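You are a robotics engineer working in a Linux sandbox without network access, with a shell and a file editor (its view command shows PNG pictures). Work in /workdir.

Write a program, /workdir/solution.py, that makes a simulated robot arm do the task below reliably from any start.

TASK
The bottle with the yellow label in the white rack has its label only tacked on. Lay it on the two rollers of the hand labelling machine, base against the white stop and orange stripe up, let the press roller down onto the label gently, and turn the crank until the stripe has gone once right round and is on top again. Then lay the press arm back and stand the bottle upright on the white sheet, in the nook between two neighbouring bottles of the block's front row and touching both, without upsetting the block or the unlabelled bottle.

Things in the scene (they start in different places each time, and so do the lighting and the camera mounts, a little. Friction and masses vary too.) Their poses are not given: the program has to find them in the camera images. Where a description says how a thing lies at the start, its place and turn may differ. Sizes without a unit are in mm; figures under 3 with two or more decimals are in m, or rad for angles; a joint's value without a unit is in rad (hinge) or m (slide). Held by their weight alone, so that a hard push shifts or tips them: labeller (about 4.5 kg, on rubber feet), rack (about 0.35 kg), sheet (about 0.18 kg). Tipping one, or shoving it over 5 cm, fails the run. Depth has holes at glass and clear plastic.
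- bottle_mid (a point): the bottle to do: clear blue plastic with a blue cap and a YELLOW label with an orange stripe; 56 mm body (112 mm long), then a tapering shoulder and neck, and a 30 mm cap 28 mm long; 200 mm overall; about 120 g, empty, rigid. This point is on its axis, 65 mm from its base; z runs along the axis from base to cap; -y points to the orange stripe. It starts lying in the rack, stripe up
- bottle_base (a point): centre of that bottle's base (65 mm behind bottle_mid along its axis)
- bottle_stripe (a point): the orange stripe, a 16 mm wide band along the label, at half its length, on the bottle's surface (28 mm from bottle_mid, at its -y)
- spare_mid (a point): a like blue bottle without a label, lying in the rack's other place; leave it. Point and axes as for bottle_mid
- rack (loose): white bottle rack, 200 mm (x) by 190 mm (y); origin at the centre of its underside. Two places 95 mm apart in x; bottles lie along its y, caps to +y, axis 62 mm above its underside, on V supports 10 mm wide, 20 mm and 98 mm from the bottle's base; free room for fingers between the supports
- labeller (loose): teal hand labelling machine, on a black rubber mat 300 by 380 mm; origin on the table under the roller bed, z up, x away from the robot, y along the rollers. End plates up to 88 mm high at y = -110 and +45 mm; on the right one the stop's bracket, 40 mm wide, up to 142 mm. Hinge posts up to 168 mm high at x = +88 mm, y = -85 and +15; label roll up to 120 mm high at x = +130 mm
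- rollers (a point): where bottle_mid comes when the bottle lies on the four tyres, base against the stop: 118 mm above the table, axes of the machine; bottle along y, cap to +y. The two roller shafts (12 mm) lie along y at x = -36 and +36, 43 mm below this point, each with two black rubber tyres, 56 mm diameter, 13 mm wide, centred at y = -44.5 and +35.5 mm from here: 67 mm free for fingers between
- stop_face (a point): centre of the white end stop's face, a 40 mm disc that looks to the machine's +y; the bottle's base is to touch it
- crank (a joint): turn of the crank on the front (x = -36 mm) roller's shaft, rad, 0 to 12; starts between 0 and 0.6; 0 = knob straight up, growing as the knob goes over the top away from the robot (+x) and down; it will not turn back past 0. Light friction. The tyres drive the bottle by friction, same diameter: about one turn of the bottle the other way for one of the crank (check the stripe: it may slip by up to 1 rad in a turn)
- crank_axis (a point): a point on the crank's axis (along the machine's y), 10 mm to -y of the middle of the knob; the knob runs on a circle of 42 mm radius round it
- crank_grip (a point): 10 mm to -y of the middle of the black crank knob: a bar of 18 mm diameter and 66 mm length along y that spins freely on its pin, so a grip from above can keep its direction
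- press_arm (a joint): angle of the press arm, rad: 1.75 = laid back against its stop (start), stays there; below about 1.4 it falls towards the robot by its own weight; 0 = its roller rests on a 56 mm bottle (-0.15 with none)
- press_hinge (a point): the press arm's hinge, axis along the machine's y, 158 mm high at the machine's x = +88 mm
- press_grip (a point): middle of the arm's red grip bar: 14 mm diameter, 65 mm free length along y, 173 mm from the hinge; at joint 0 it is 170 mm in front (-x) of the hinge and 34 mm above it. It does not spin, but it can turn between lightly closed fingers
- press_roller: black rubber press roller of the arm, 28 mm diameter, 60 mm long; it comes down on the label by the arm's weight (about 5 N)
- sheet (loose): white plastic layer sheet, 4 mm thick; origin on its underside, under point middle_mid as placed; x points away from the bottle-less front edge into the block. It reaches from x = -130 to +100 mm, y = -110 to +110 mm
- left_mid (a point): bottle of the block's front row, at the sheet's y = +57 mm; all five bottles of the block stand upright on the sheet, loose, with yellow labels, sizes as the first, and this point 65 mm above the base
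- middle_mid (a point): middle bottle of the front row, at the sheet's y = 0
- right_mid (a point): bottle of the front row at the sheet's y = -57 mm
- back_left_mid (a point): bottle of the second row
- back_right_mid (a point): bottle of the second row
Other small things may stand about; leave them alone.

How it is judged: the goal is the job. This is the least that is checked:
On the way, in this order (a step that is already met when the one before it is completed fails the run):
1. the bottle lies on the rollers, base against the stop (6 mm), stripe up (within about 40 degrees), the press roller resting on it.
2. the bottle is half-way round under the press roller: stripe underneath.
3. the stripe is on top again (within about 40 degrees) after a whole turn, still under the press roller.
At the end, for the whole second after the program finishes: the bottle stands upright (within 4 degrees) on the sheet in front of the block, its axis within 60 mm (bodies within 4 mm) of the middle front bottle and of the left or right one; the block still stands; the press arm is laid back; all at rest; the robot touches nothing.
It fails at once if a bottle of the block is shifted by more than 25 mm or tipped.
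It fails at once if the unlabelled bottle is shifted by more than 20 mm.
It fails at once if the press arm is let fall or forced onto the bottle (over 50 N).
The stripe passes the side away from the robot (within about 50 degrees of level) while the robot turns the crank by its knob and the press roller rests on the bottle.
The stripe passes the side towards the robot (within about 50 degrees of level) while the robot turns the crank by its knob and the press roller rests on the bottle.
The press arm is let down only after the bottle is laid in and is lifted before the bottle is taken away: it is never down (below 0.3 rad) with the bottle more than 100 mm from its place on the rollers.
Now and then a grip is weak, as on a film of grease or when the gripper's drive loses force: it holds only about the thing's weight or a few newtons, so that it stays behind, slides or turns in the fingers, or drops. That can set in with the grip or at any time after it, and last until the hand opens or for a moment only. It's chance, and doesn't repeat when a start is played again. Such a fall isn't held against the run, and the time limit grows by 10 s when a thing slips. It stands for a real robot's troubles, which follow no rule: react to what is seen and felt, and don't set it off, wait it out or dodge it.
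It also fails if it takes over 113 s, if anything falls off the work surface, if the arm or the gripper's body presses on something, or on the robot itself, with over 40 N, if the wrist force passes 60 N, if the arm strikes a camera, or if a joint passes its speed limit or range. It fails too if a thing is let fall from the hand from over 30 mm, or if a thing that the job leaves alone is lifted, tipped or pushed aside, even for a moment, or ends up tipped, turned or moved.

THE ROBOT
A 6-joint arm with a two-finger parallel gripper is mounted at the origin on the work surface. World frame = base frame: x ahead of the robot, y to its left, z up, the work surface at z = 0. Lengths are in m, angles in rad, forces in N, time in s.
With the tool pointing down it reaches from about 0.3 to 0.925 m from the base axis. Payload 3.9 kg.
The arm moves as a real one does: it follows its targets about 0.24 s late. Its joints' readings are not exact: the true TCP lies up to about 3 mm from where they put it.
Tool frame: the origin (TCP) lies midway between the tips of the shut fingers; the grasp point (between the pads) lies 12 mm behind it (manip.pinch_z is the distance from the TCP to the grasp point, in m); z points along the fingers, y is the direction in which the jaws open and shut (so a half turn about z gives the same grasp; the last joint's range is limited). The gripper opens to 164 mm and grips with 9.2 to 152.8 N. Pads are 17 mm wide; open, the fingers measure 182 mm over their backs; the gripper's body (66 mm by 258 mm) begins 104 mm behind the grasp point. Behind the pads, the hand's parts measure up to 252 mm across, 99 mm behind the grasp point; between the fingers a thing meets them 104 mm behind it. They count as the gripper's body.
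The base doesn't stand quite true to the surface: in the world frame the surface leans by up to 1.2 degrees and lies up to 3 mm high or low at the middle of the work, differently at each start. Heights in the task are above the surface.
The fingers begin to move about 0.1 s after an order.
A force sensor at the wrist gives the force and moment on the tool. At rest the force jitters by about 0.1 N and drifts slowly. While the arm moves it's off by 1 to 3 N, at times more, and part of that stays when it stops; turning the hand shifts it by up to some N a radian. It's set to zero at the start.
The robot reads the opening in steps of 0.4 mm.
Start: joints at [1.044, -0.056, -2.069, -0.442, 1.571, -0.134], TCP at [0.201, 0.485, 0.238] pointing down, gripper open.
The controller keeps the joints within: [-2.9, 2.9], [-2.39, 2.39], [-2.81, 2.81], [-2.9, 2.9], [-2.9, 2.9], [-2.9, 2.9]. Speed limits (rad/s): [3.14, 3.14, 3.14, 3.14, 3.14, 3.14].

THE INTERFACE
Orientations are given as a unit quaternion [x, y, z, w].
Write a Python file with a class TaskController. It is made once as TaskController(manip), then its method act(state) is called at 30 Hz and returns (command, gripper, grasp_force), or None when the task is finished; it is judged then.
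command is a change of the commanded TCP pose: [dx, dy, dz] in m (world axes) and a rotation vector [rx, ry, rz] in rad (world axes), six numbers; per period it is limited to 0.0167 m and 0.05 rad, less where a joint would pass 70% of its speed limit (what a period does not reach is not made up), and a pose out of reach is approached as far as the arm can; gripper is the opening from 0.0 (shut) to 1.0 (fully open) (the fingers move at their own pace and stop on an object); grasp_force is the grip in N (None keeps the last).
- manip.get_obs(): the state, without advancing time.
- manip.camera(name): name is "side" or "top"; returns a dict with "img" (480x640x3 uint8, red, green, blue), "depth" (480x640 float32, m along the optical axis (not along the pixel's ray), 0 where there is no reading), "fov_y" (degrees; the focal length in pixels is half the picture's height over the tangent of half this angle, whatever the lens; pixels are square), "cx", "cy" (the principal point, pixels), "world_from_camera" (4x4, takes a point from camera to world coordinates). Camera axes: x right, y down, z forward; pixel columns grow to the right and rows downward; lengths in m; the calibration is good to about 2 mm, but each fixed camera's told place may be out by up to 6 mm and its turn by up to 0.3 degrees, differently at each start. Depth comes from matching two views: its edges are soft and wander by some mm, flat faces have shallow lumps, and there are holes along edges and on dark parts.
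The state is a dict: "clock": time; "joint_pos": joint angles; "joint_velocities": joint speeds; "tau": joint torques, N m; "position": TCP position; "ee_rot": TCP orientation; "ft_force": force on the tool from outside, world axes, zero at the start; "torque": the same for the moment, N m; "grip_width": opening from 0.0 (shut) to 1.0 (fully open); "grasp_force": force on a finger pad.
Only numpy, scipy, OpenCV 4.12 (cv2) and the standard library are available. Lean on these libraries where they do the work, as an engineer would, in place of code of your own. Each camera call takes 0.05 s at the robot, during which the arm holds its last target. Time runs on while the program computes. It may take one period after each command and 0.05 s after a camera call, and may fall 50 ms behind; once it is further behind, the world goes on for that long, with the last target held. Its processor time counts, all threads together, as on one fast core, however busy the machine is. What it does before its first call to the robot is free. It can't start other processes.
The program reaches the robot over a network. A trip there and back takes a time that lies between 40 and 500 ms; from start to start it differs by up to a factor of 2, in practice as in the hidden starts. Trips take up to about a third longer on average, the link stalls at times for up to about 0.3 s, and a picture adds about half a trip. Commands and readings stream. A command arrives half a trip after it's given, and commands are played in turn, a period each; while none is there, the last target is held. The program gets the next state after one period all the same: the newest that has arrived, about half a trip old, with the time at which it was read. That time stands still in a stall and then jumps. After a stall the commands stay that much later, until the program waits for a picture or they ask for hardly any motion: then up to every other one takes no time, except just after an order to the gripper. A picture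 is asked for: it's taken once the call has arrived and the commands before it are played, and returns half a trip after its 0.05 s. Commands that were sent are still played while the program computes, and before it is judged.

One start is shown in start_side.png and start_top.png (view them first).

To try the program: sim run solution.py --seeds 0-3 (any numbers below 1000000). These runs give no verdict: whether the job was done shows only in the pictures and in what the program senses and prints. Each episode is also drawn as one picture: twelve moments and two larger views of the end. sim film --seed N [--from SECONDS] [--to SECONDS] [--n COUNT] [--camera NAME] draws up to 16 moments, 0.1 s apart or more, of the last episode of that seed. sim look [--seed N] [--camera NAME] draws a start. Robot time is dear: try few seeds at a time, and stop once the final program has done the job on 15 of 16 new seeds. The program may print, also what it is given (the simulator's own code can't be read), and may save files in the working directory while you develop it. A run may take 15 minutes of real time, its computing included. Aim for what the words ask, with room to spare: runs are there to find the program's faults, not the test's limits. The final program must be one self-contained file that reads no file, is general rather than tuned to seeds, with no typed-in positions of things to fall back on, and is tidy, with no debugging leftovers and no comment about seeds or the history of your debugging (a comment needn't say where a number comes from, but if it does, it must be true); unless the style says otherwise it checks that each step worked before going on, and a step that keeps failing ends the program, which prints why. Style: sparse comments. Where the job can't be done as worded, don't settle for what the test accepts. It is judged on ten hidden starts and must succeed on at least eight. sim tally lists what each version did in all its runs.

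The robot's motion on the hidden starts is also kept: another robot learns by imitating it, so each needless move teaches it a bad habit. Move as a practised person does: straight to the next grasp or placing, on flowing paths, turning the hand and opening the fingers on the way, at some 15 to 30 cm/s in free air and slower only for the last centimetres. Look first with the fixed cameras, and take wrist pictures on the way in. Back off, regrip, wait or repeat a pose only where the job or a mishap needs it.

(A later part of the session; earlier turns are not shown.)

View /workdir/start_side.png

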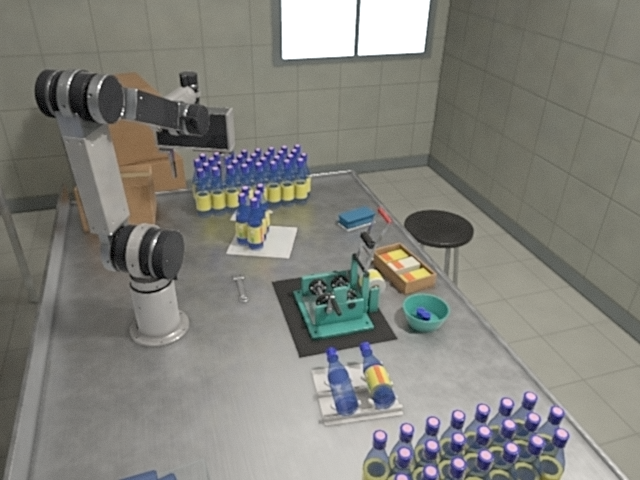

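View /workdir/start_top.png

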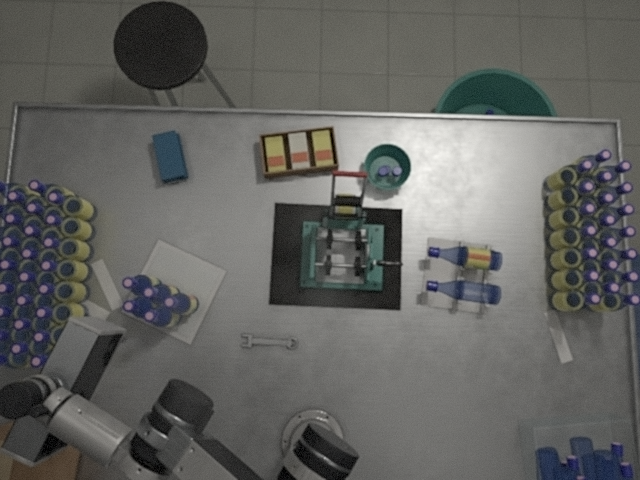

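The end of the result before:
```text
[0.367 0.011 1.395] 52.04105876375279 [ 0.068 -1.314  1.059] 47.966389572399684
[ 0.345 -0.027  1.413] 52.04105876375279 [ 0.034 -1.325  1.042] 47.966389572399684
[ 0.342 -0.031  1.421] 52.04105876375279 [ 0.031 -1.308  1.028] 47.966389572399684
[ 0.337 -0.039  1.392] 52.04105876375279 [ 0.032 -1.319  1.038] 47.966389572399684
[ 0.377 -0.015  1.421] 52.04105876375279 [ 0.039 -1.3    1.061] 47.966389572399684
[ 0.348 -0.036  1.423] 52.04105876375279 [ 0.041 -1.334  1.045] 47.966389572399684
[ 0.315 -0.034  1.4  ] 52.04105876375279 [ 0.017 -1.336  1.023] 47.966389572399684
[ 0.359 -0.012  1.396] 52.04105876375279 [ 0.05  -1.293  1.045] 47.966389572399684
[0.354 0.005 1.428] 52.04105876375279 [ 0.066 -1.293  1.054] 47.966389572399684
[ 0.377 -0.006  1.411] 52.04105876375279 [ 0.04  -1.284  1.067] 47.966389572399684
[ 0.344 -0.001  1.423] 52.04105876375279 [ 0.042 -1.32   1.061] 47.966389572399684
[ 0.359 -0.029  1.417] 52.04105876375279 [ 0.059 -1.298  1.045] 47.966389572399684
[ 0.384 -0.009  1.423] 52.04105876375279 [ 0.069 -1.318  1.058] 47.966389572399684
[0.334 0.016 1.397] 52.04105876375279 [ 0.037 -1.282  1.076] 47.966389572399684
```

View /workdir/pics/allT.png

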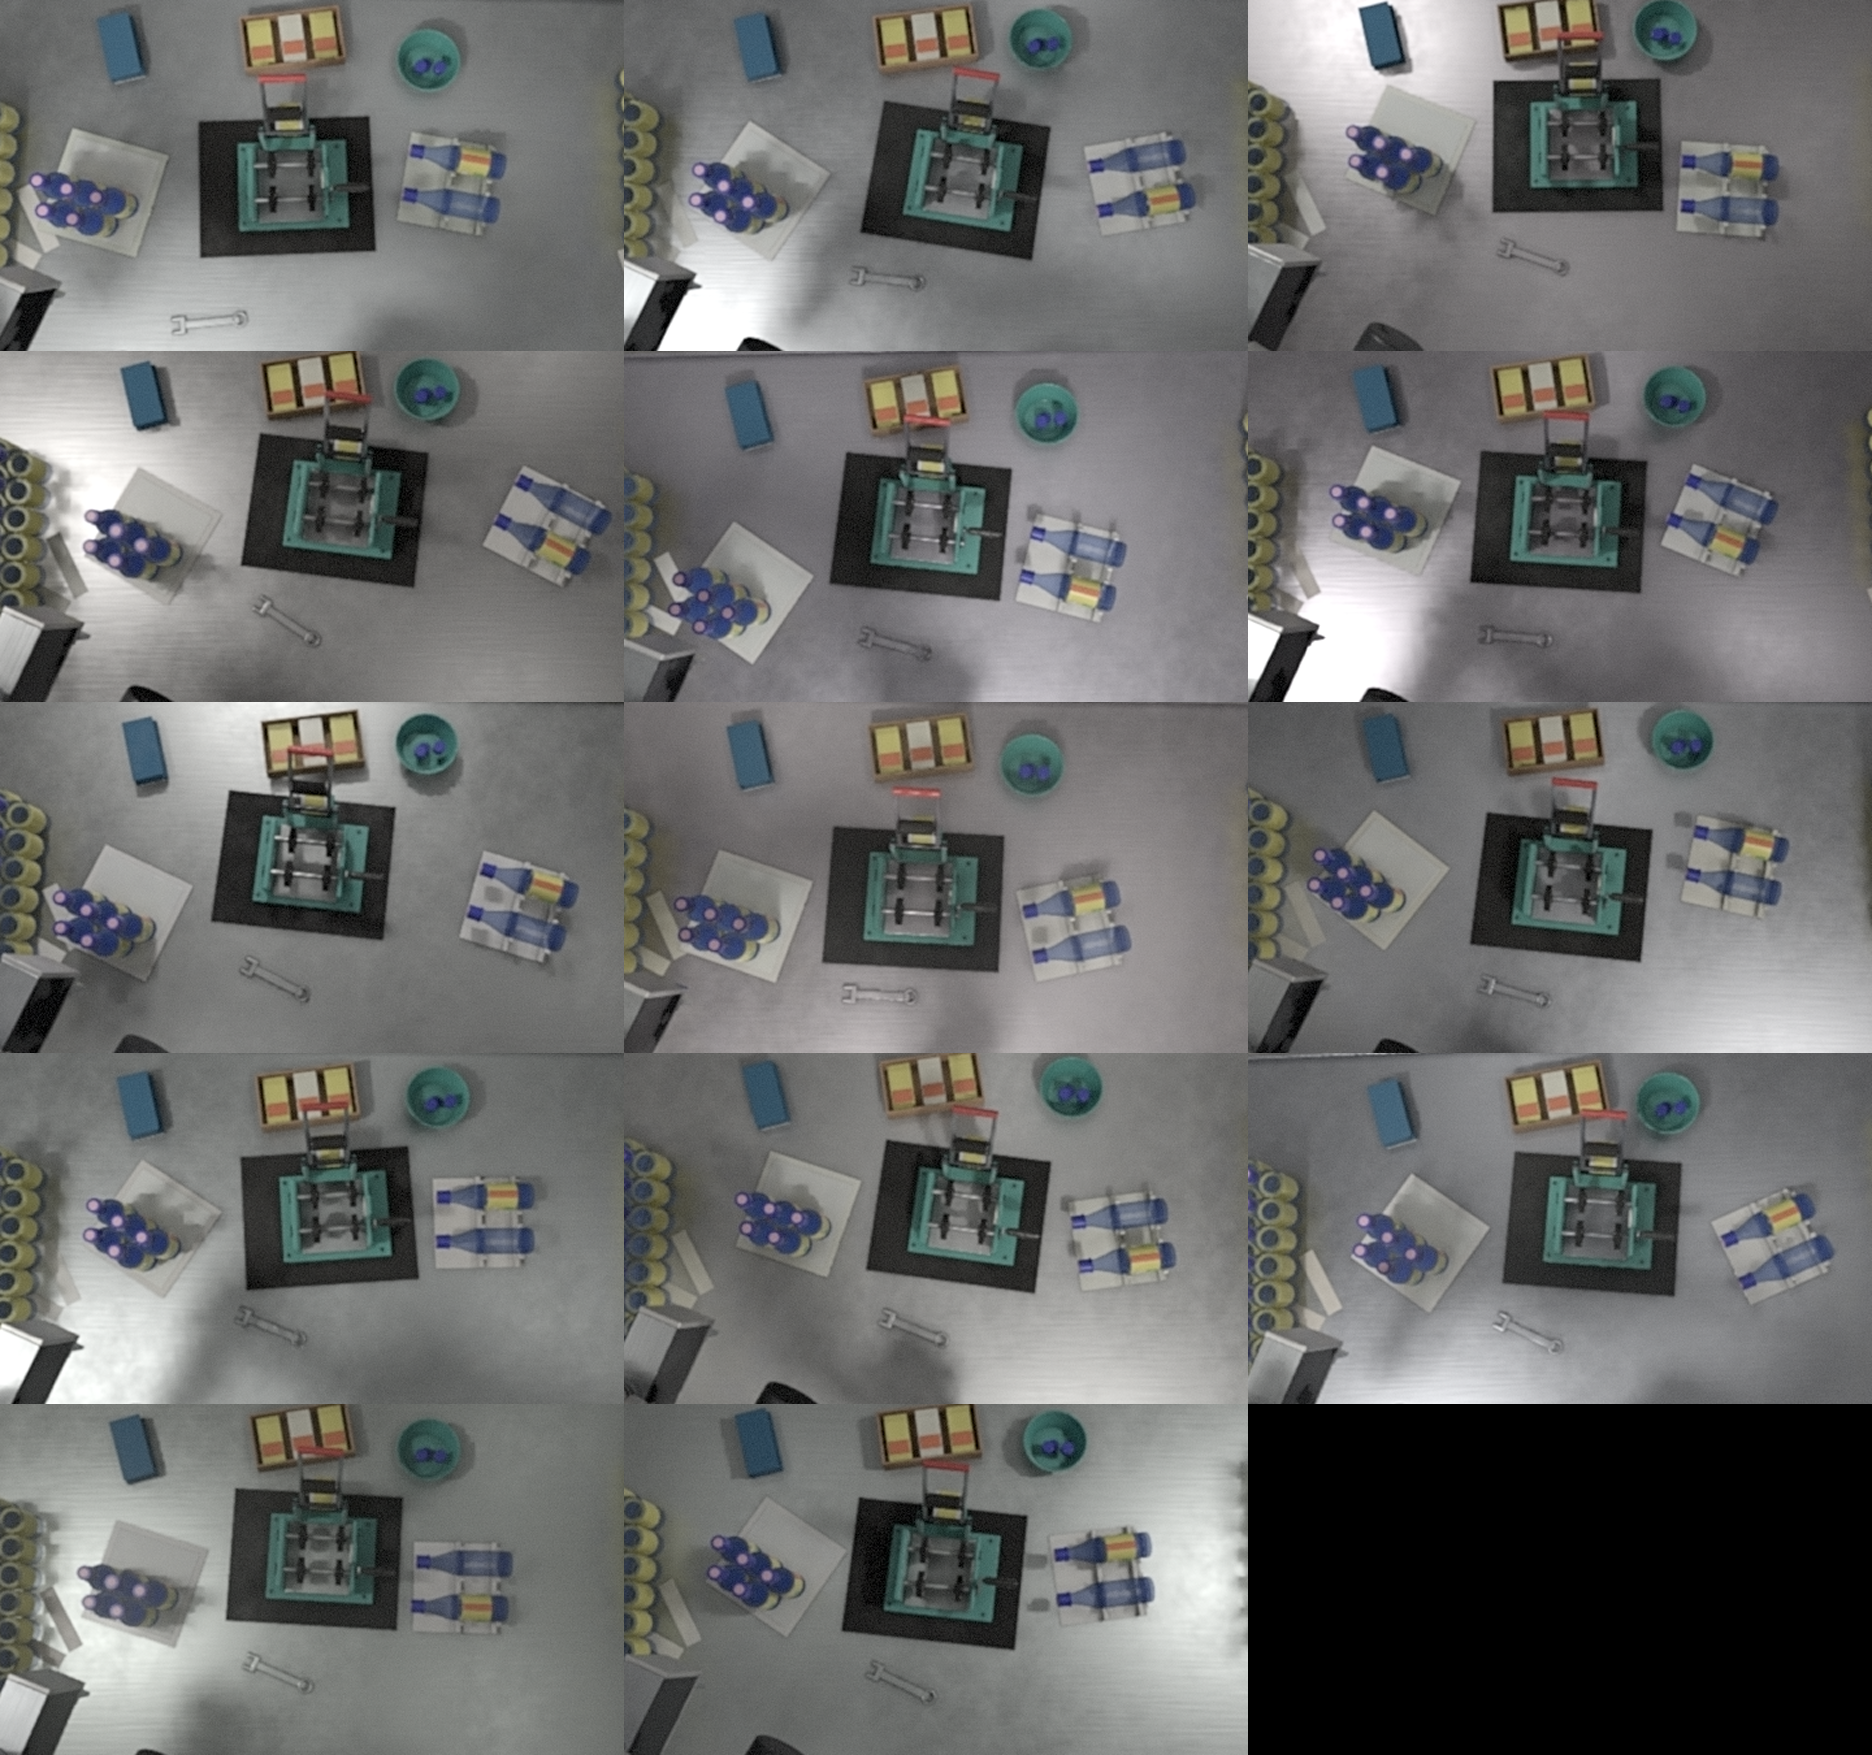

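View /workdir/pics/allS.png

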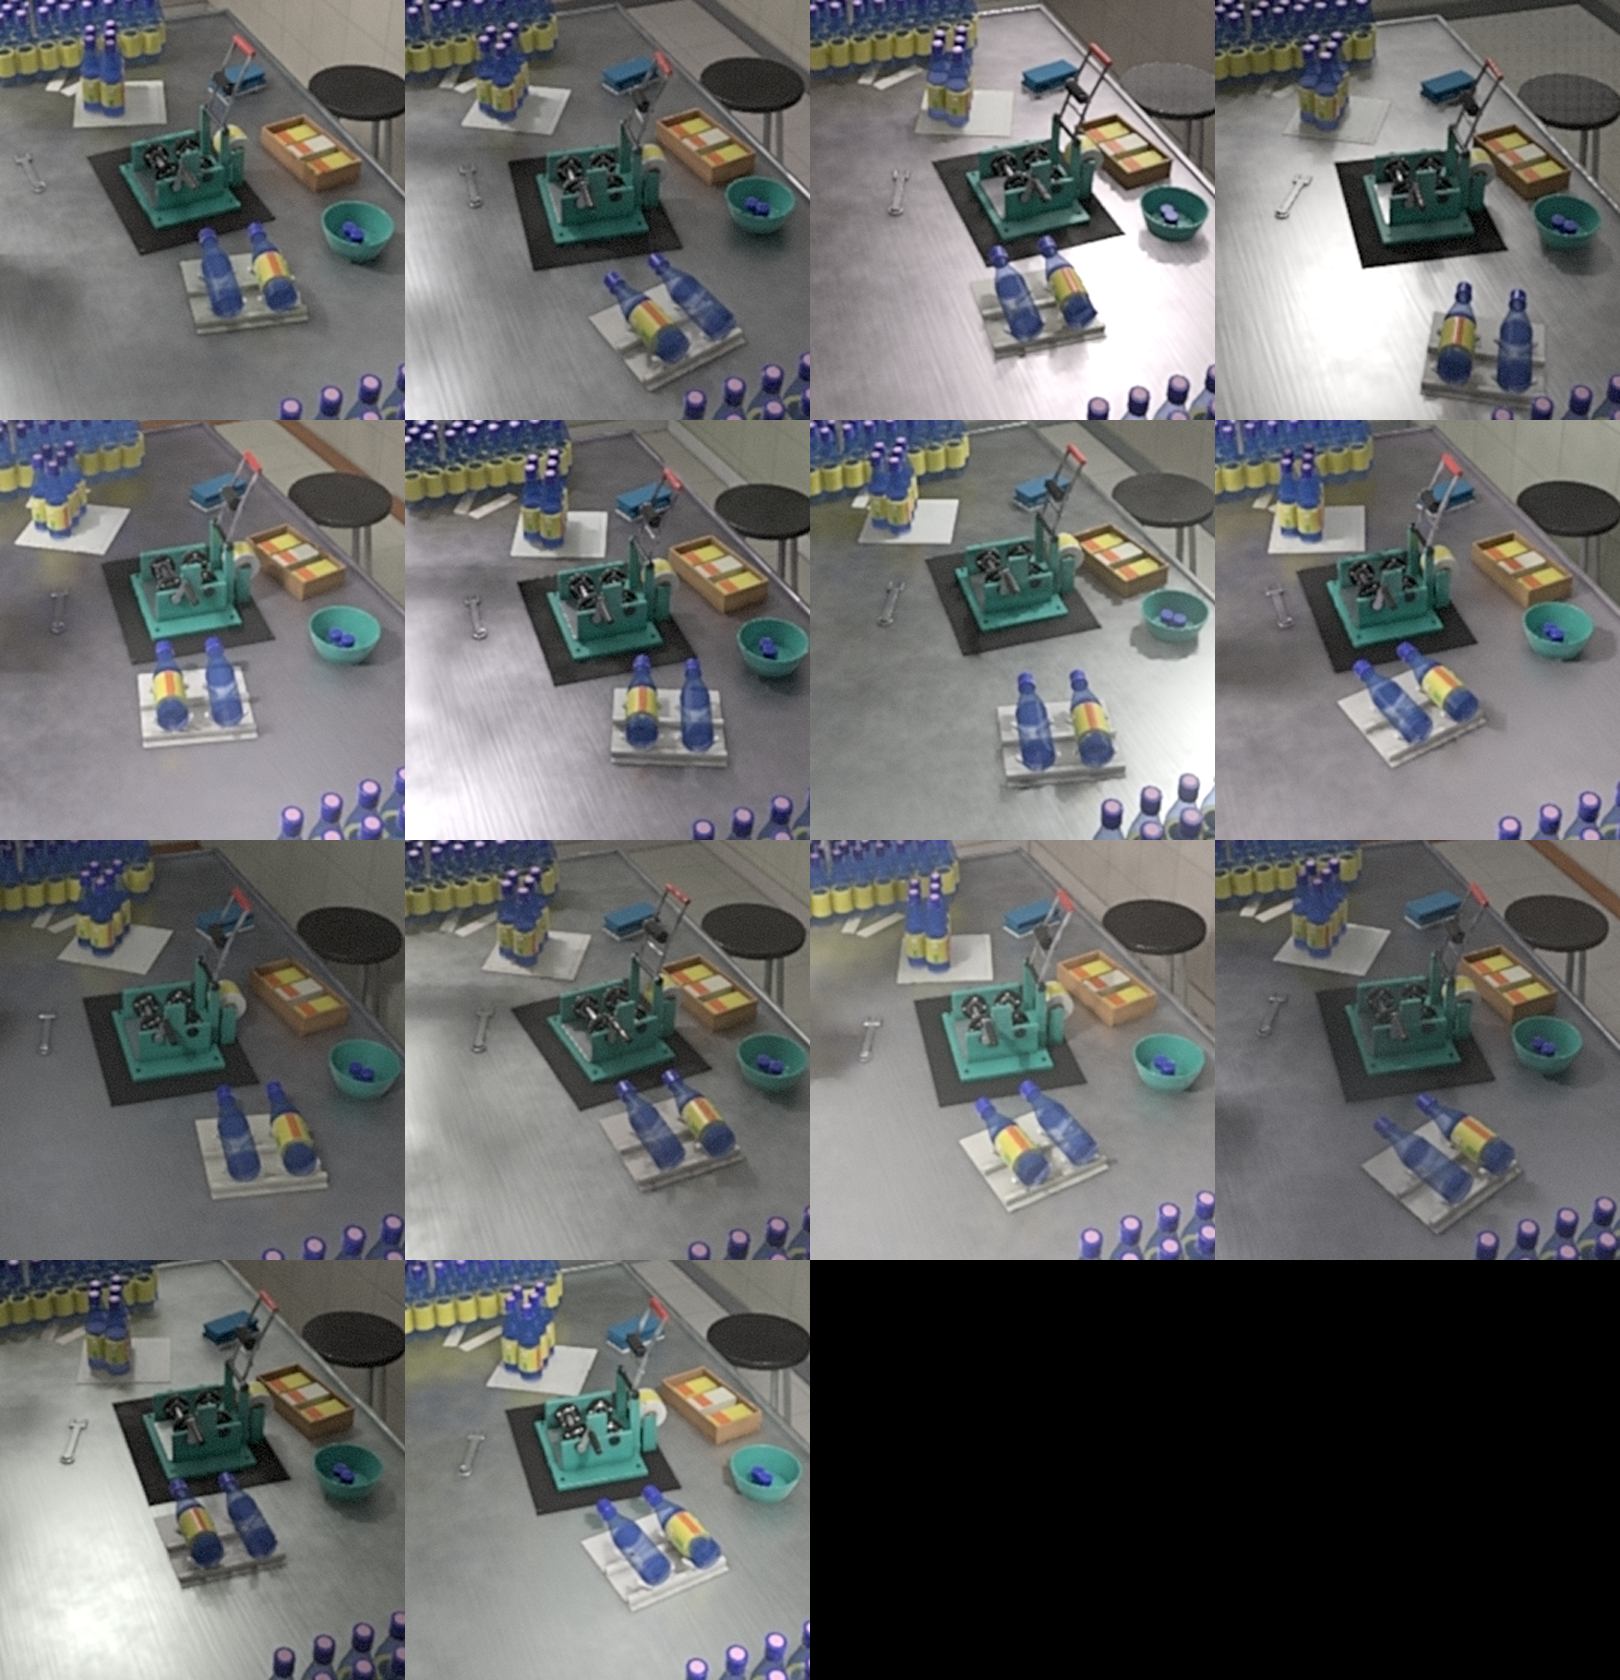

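```bash
cd /workdir; cat > dev/explore.py <<'E'
import numpy as np, pickle, os
from scipy.spatial.transform import Rotation as R
def ori(az,tilt,flip=False):
    # hand leans towards azimuth az by tilt
    az,tilt=np.radians([az,tilt])
    h=np.array([np.cos(az),np.sin(az),0]); z=-(h*np.sin(tilt)+np.array([0,0,1])*np.cos(tilt))
    y=np.array([np.sin(az),-np.cos(az),0])*(-1 if flip else 1)
    return R.from_matrix(np.c_[np.cross(y,z),y,z])
class TaskController:
    def __init__(s, manip):
        s.m=manip; s.g=None; s.log=[]; s.pics=[]; s.grip=1.0
    def move(s,p,r,T,g=None):
        p0,r0=s.p.copy(),s.r; rv=(r*r0.inv()).as_rotvec(); n=int(T*30)
        if g is not None: s.grip=g
        for i in range(1,n+1):
            t=i/n; u=t*t*(3-2*t)
            pn=p0+(np.array(p)-p0)*u; rn=R.from_rotvec(rv*u)*r0
            c=np.r_[pn-s.p,(rn*s.r.inv()).as_rotvec()]; s.p,s.r=pn,rn
            yield c
    def snap(s):
        for i in range(20): yield np.zeros(6)
        s.pics.append({'top':s.m.camera('top'),'side':s.m.camera('side'),'st':s.m.get_obs()})
        print(s.st['position']-s.p,(R.from_quat(s.st['ee_rot'])*s.r.inv()).as_rotvec(),s.st['joint_pos'].round(2),s.st['ft_force'].round(2))
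    def run(s):
        s.p=s.st['position'].copy(); s.r=R.from_quat(s.st['ee_rot'])
        yield from s.snap()
        yield from s.move([.3,.3,.33],ori(20,0),1.6,.5)
        yield from s.move([.36,-.15,.3],ori(-70,0),2.4)
        yield from s.move([.5,-.42,.17],ori(90,48,True),2.2)
        yield from s.snap()
        yield from s.move([.42,-.2,.3],ori(90,48,True),1.5)
        yield from s.move([.45,-.03,.22],ori(90,48,True),1.2)
        yield from s.snap()
        yield from s.move([.45,-.17,.22],ori(90,0,True),1.5,.2)
        yield from s.snap()
        yield from s.move([.42,.1,.33],ori(90,0,True),1.5,.35)
        yield from s.move([.55,.35,.3],ori(-25,42),2.2)
        yield from s.move([.56,.38,.12],ori(-25,42),1.5)
        yield from s.snap()
    def act(s, st):
        s.st=st
        if s.g is None: s.g=s.run()
        try: c=next(s.g)
        except StopIteration:
            pickle.dump((s.log,s.pics),open('/workdir/data/explore.pkl','wb')); return None
        s.log.append((st,s.p.copy(),s.r.as_quat(),s.grip))
        return c,s.grip,20
E
sim run dev/explore.py --seeds 0; ls pics
```

```text
seed 0: ran (22.88 s)
  peaks (forces smoothed over 0.04 s; joint_speed as a share of its limit): {'wrist_N': 1.53, 'joint_speed': 0.4}
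  printed:
    [-3.47704300e-05 -1.25669667e-05 -1.93328989e-05] [-7.14530592e-06  3.92413501e-05 -3.90452123e-05] [ 1.04 -0.06 -2.07 -0.44  1.57 -0.13] [-0.04 -0.22  0.05]
    [3.89933287e-05 4.91534465e-04 6.27321020e-04] [-5.69475241e-04 -2.85432980e-05 -9.55273369e-05] [-0.5   0.63 -2.27 -1.82  0.86  0.89] [-0.07 -1.71  0.59]
    [ 0.0001239  -0.00021924  0.00080163] [-0.00130366 -0.00023784 -0.00013847] [ 0.27 -0.04 -2.23 -0.34  0.77  1.96] [ 0.44 -2.04  0.31]
    [0.0002081  0.00075387 0.00042413] [-0.00247041  0.00010229  0.00020918] [-0.5  -0.15 -2.2  -0.49  1.57  1.07] [-0.19 -2.27  0.05]
    [0.00032093 0.00029185 0.00102809] [-3.94769913e-04 -1.31181148e-03  5.39988986e-05] [ 0.29  0.72 -1.2   0.25  2.03  0.58] [ 0.17 -1.23 -0.66]
seed 0 drawn, picture: /workdir/pics/film_15_0.png
1 run
allS.png
allT.png
film_15_0.png
look_1.png
look_2.png
look_3.png
v_side0.png
v_top0.png
```

```bash
cd /workdir; cat > dev/v3.py <<'E'
import pickle,cv2,numpy as np
log,pics=pickle.load(open('data/explore.pkl','rb'))
cv2.imwrite('pics/ex.png',np.vstack([np.hstack([cv2.resize(p[n]['img'][...,::-1],None,fx=1.3,fy=1.3,interpolation=cv2.INTER_CUBIC) for n in('top','side')]) for p in pics[1:]]))
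E
python3 dev/v3.py
```

View /workdir/pics/ex.png

View /workdir/pics/film_15_0.png

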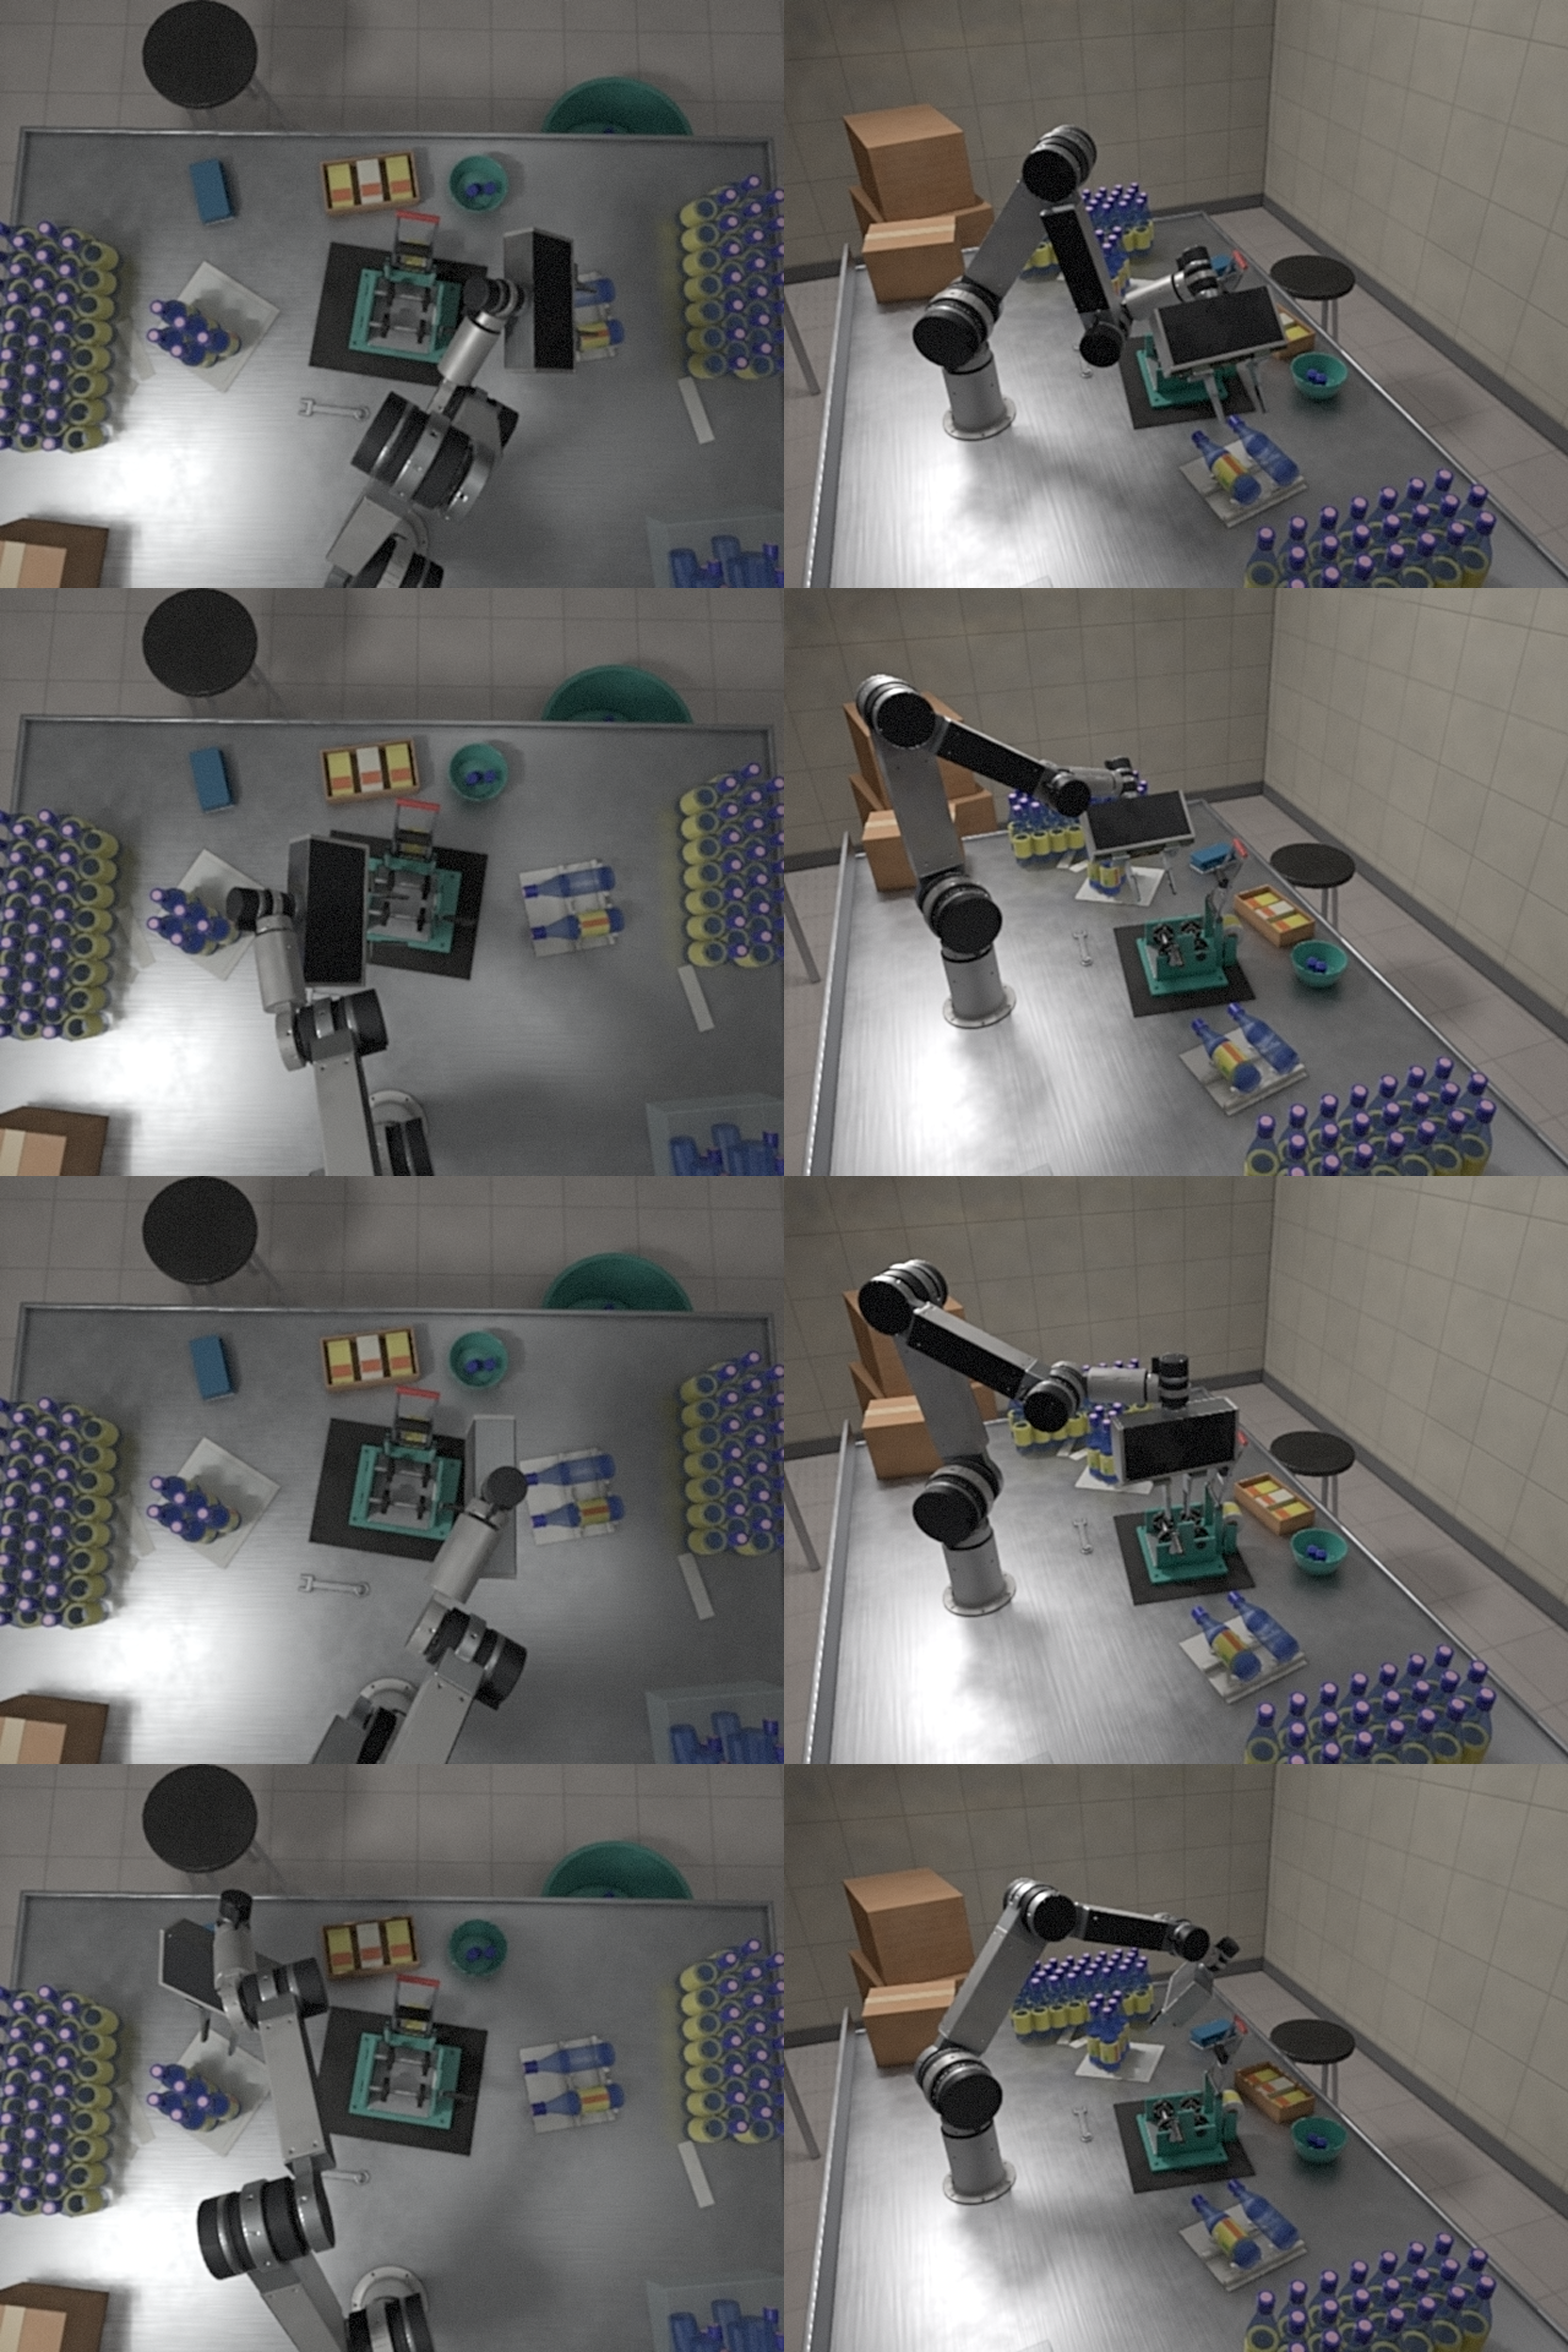

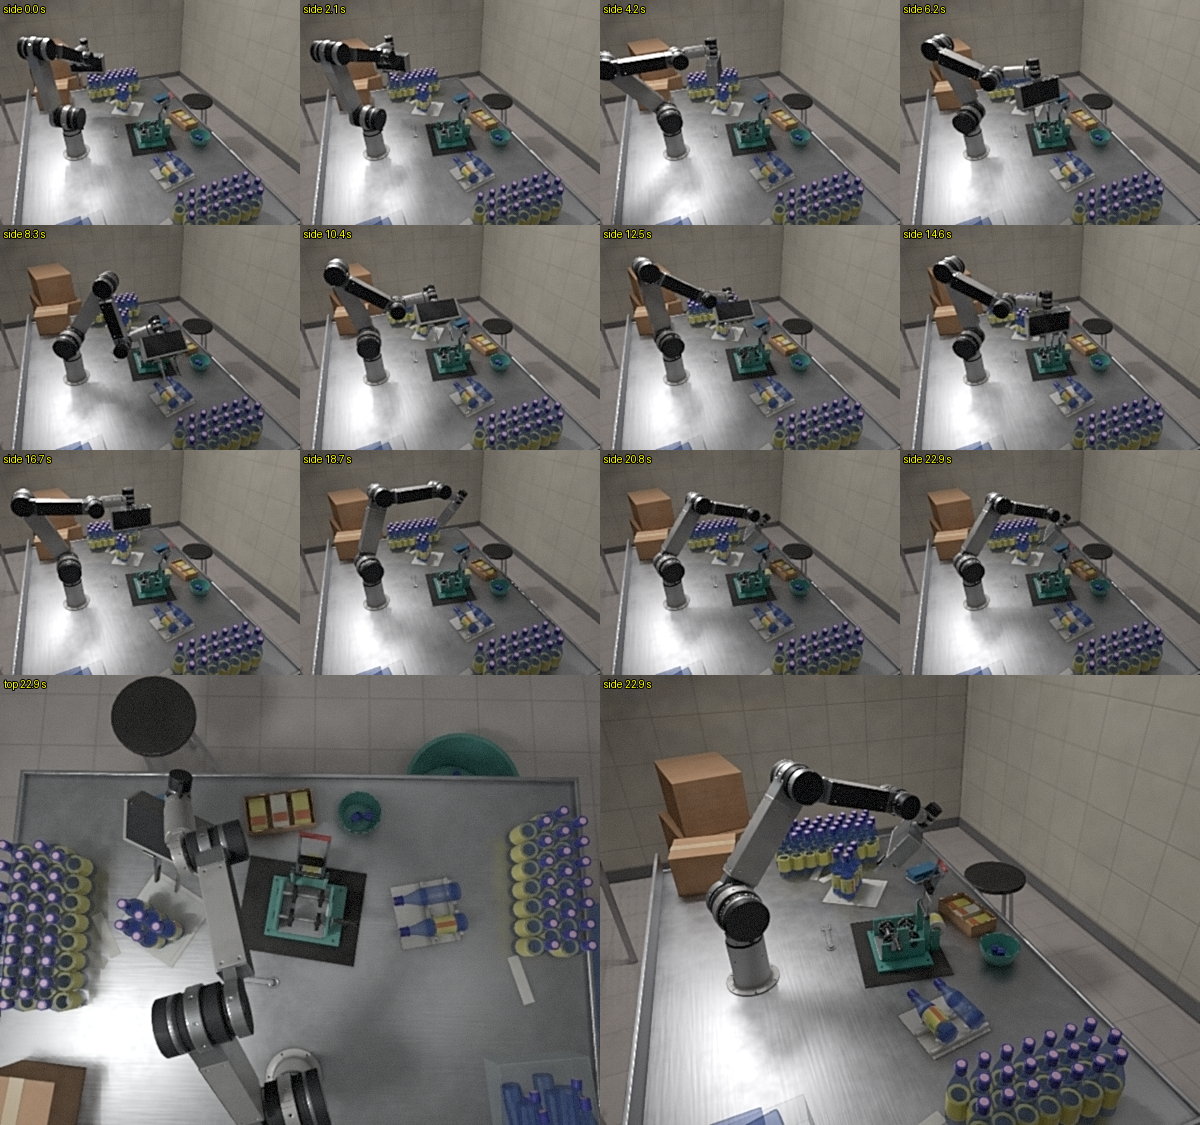

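```bash
cd /workdir; cat > dev/kin.py <<'E'
import pickle,numpy as np
from scipy.spatial.transform import Rotation as R
from scipy.optimize import least_squares
np.set_printoptions(precision=4,suppress=True,linewidth=150)
log,pics=pickle.load(open('data/explore.pkl','rb'))
Q=np.array([l[0]['joint_pos'] for l in log]);P=np.array([l[0]['position'] for l in log]);RR=R.from_quat([l[0]['ee_rot'] for l in log])
import itertools
def frames(q,ax):
    r=R.identity(len(q)); out=[]
    for i in range(6):
        r=r*R.from_rotvec(np.outer(q[:,i],ax[i])); out.append(r)
    return out
E=np.eye(3);opts=[E[0],E[1],E[2],-E[0],-E[1],-E[2]]
best=[]
for a5 in opts:
  for a6 in opts:
    for s in itertools.product([1,-1],repeat=3):
        ax=[E[2],s[0]*E[1],s[1]*E[1],s[2]*E[1],a5,a6]
        f=frames(Q[::20],ax); t=f[-1].inv()*RR[::20]
        best.append(((t*t[0].inv()).magnitude().max(),ax,t[0]))
best.sort(key=lambda b:b[0])
for e,ax,t in best[:3]:
    print(e,np.array(ax).tolist(),t.as_matrix())
    f=frames(Q,ax)
    A=np.concatenate([np.tile(np.eye(3),(len(Q),1,1))]+[x.as_matrix() for x in f],2).reshape(-1,21)
    x=np.linalg.lstsq(A,P.ravel(),rcond=1e-6)[0]; print(x.reshape(7,3),np.abs(A@x-P.ravel()).max())
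T=np.array([l[0]['clock'] for l in log]);C=np.array([l[1] for l in log])
for i in range(15,90,3): print(i,T[i].round(3),C[i],P[i],log[i][0]['grip_width'],log[i][0]['ft_force'])
F=np.array([l[0]['ft_force'] for l in log]);print(F[::12])
E
python3 dev/kin.py
```

```text
7.488863730937846e-16 [[0.0, 0.0, 1.0], [0.0, 1.0, 0.0], [-0.0, -1.0, -0.0], [0.0, 1.0, 0.0], [0.0, 0.0, 1.0], [-0.0, -1.0, -0.0]] [[ 0. -1. -0.]
 [ 0.  0. -1.]
 [ 1.  0.  0.]]
[[ 0.      0.      0.1368]
 [-0.      0.0176  0.1368]
 [ 0.      0.0176  0.423 ]
 [-0.      0.0176  0.3556]
 [-0.      0.0176  0.1113]
 [ 0.     -0.1526  0.1113]
 [-0.     -0.1526  0.    ]] 1.27675647831893e-15
1.164716166654021 [[0.0, 0.0, 1.0], [0.0, 1.0, 0.0], [-0.0, -1.0, -0.0], [0.0, 1.0, 0.0], [-0.0, -1.0, -0.0], [-0.0, -0.0, -1.0]] [[ 1. -0. -0.]
 [-0. -1.  0.]
 [-0. -0. -1.]]
[[-0.07    0.0902  0.171 ]
 [ 0.1248 -0.0261  0.171 ]
 [-0.0599 -0.0261  0.4319]
 [-0.0329 -0.0261  0.3864]
 [ 0.2927 -0.0261  0.3089]
 [-0.2166 -0.0261 -0.0476]
 [ 0.0054  0.1423 -0.0476]] 0.12924825843907609
1.1647161666540211 [[0.0, 0.0, 1.0], [0.0, 1.0, 0.0], [-0.0, -1.0, -0.0], [0.0, 1.0, 0.0], [0.0, 1.0, 0.0], [0.0, 0.0, 1.0]] [[-1. -0. -0.]
 [ 0. -1.  0.]
 [-0.  0.  1.]]
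[[-0.0689  0.0884  0.1669]
 [ 0.1078 -0.0255  0.1669]
 [-0.0217 -0.0255  0.4642]
 [ 0.0262 -0.0255  0.3817]
 [ 0.3599 -0.0255  0.1228]
 [ 0.0238 -0.0255  0.0031]
 [-0.0075  0.1421  0.0031]] 0.13162140785266177
15 0.425 [0.2008 0.4847 0.2381] [0.2008 0.4847 0.2381] 0.9994879921979763 [-0.0813 -0.1122  0.0304]
18 0.533 [0.2008 0.4847 0.2381] [0.2008 0.4847 0.2381] 0.9994879921979763 [-0.0998  0.0185  0.034 ]
21 1.142 [0.2013 0.4837 0.2385] [0.2008 0.4846 0.238 ] 0.9994879921979763 [ 0.0357 -0.1073 -0.0632]
24 1.25 [0.2038 0.4791 0.2408] [0.2008 0.4847 0.2381] 0.9994879921979763 [-0.03   -0.113  -0.0589]
27 1.35 [0.2081 0.471  0.2449] [0.2008 0.4847 0.2381] 0.9994879921979763 [ 0.115  -0.2818  0.0877]
30 1.425 [0.214  0.46   0.2503] [0.2008 0.4847 0.2382] 0.9849323418261612 [-0.0262  0.2267 -0.5366]
33 1.55 [0.2212 0.4467 0.257 ] [0.2019 0.4833 0.2398] 0.8878946726807266 [-0.5854  1.1143 -0.1933]
36 1.65 [0.2293 0.4316 0.2645] [0.2043 0.4788 0.2419] 0.7981348287211996 [-0.0226  1.5491 -0.0345]
39 1.75 [0.2381 0.4152 0.2726] [0.2084 0.4714 0.2455] 0.7059490430330366 [-0.4754  1.6268 -1.0199]
42 1.842 [0.2473 0.3981 0.2812] [0.2134 0.4622 0.2501] 0.6234670242594172 [-0.2016  0.6709 -0.7589]
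45 1.95 [0.2566 0.3808 0.2898] [0.2208 0.4489 0.2568] 0.5288552968426186 [ 1.2797  0.6243 -1.0647]
48 2.042 [0.2657 0.3639 0.2982] [0.228  0.436  0.2634] 0.50459587955626 [ 1.0695  0.758  -0.6701]
51 2.133 [0.2743 0.3479 0.3062] [0.2358 0.4218 0.2705] 0.4997439960989882 [-0.4797  0.5808  0.4252]
54 2.242 [0.2821 0.3333 0.3134] [0.2453 0.4039 0.2792] 0.4997439960989882 [ 0.7261 -0.5924  0.4596]
57 2.35 [0.2889 0.3207 0.3197] [0.2547 0.3852 0.2873] 0.4997439960989882 [ 0.391  -0.1259 -1.0333]
60 2.45 [0.2943 0.3106 0.3247] [0.2636 0.3686 0.2955] 0.4997439960989882 [ 0.1892  0.7906 -0.484 ]
63 2.55 [0.298  0.3036 0.3282] [0.2721 0.3528 0.3034] 0.4997439960989882 [ 0.4453 -0.4483 -0.027 ]
66 2.65 [0.2999 0.3002 0.3299] [0.2798 0.3382 0.3106] 0.4997439960989882 [ 0.9809 -0.6669  0.112 ]
69 2.733 [0.3001 0.299  0.3299] [0.2855 0.3275 0.3159] 0.4997439960989882 [ 1.5643  0.0318 -1.4367]
72 2.85 [0.3008 0.2938 0.3296] [0.292  0.3152 0.3222] 0.4997439960989882 [ 1.1503 -1.8883  0.6934]
75 2.942 [0.3021 0.2846 0.329 ] [0.2958 0.3084 0.3259] 0.4997439960989882 [ 1.7853 -0.4313  0.252 ]
78 3.05 [0.3038 0.2717 0.3281] [0.2983 0.3035 0.3284] 0.4997439960989882 [ 1.0257 -0.9099  0.5706]
81 3.15 [0.3059 0.2556 0.327 ] [0.2998 0.2996 0.3297] 0.4997439960989882 [ 0.5844 -0.0338 -1.0429]
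84 3.25 [0.3085 0.2366 0.3258] [0.3013 0.2941 0.3306] 0.4997439960989882 [0.6935 0.1346 0.6952]
87 3.35 [0.3113 0.2151 0.3243] [0.3025 0.2852 0.3299] 0.4997439960989882 [ 0.0741 -0.8856  0.1175]
[[ 0.      0.      0.    ]
 [-0.0476 -0.0105  0.0564]
 [-0.03   -0.113  -0.0589]
 [-0.0226  1.5491 -0.0345]
 [ 1.0695  0.758  -0.6701]
 [ 0.1892  0.7906 -0.484 ]
 [ 1.1503 -1.8883  0.6934]
 [ 0.6935  0.1346  0.6952]
 [-0.5694 -0.0529 -1.8758]
 [ 1.0311 -0.7103  0.2981]
 [ 1.0281 -1.9453 -0.9411]
 [ 0.5918 -2.129  -1.2695]
 [ 0.2065 -4.4292  0.279 ]
 [-0.5647 -1.5088  0.8523]
 [-0.1335 -1.0337  1.3583]
 [-0.787  -1.6437 -0.5206]
 [ 1.7504 -2.2058  2.4126]
 [-0.3749 -1.5764 -0.7274]
 [-0.2016 -2.1135  0.1615]
 [-0.0499 -1.5415  0.8343]
 [-0.094  -3.0347  0.7495]
 [-1.2361 -2.6795  1.237 ]
 [-0.1374 -1.8241  0.4347]
 [-0.8657  0.267   0.4657]
 [-0.0815 -2.8719  1.3263]
 [-0.1834 -2.1582  0.382 ]
 [ 0.062  -1.6712  0.3808]
 [ 0.3527 -1.9027  0.6143]
 [-0.0203 -1.629   0.6513]
 [-0.5203 -0.9119  1.35  ]
 [-0.6383  0.0076  0.872 ]
 [-0.758  -3.6448  0.506 ]
 [-0.124  -2.2732 -0.2671]
 [-0.0685 -2.2783 -0.2618]
 [ 0.851  -4.3326 -0.9417]
 [ 0.1656 -3.5071 -0.1877]
 [-1.7216 -2.9142  0.6518]
 [ 0.5642 -1.0342  0.2779]
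 [-0.6015 -2.8358  0.1093]
 [-0.0752 -1.0349 -0.9319]
 [-0.3873 -2.0119 -0.135 ]
 [ 1.5638 -0.6886  1.1071]
 [ 0.4797  0.8277 -0.7102]
 [-0.1763 -0.5863 -0.299 ]
 [ 0.322  -0.2717  0.1101]
 [ 0.1275 -1.9902 -1.7847]
 [ 0.3264 -0.1921 -0.6567]
 [ 0.33   -1.2761 -0.3825]]
```

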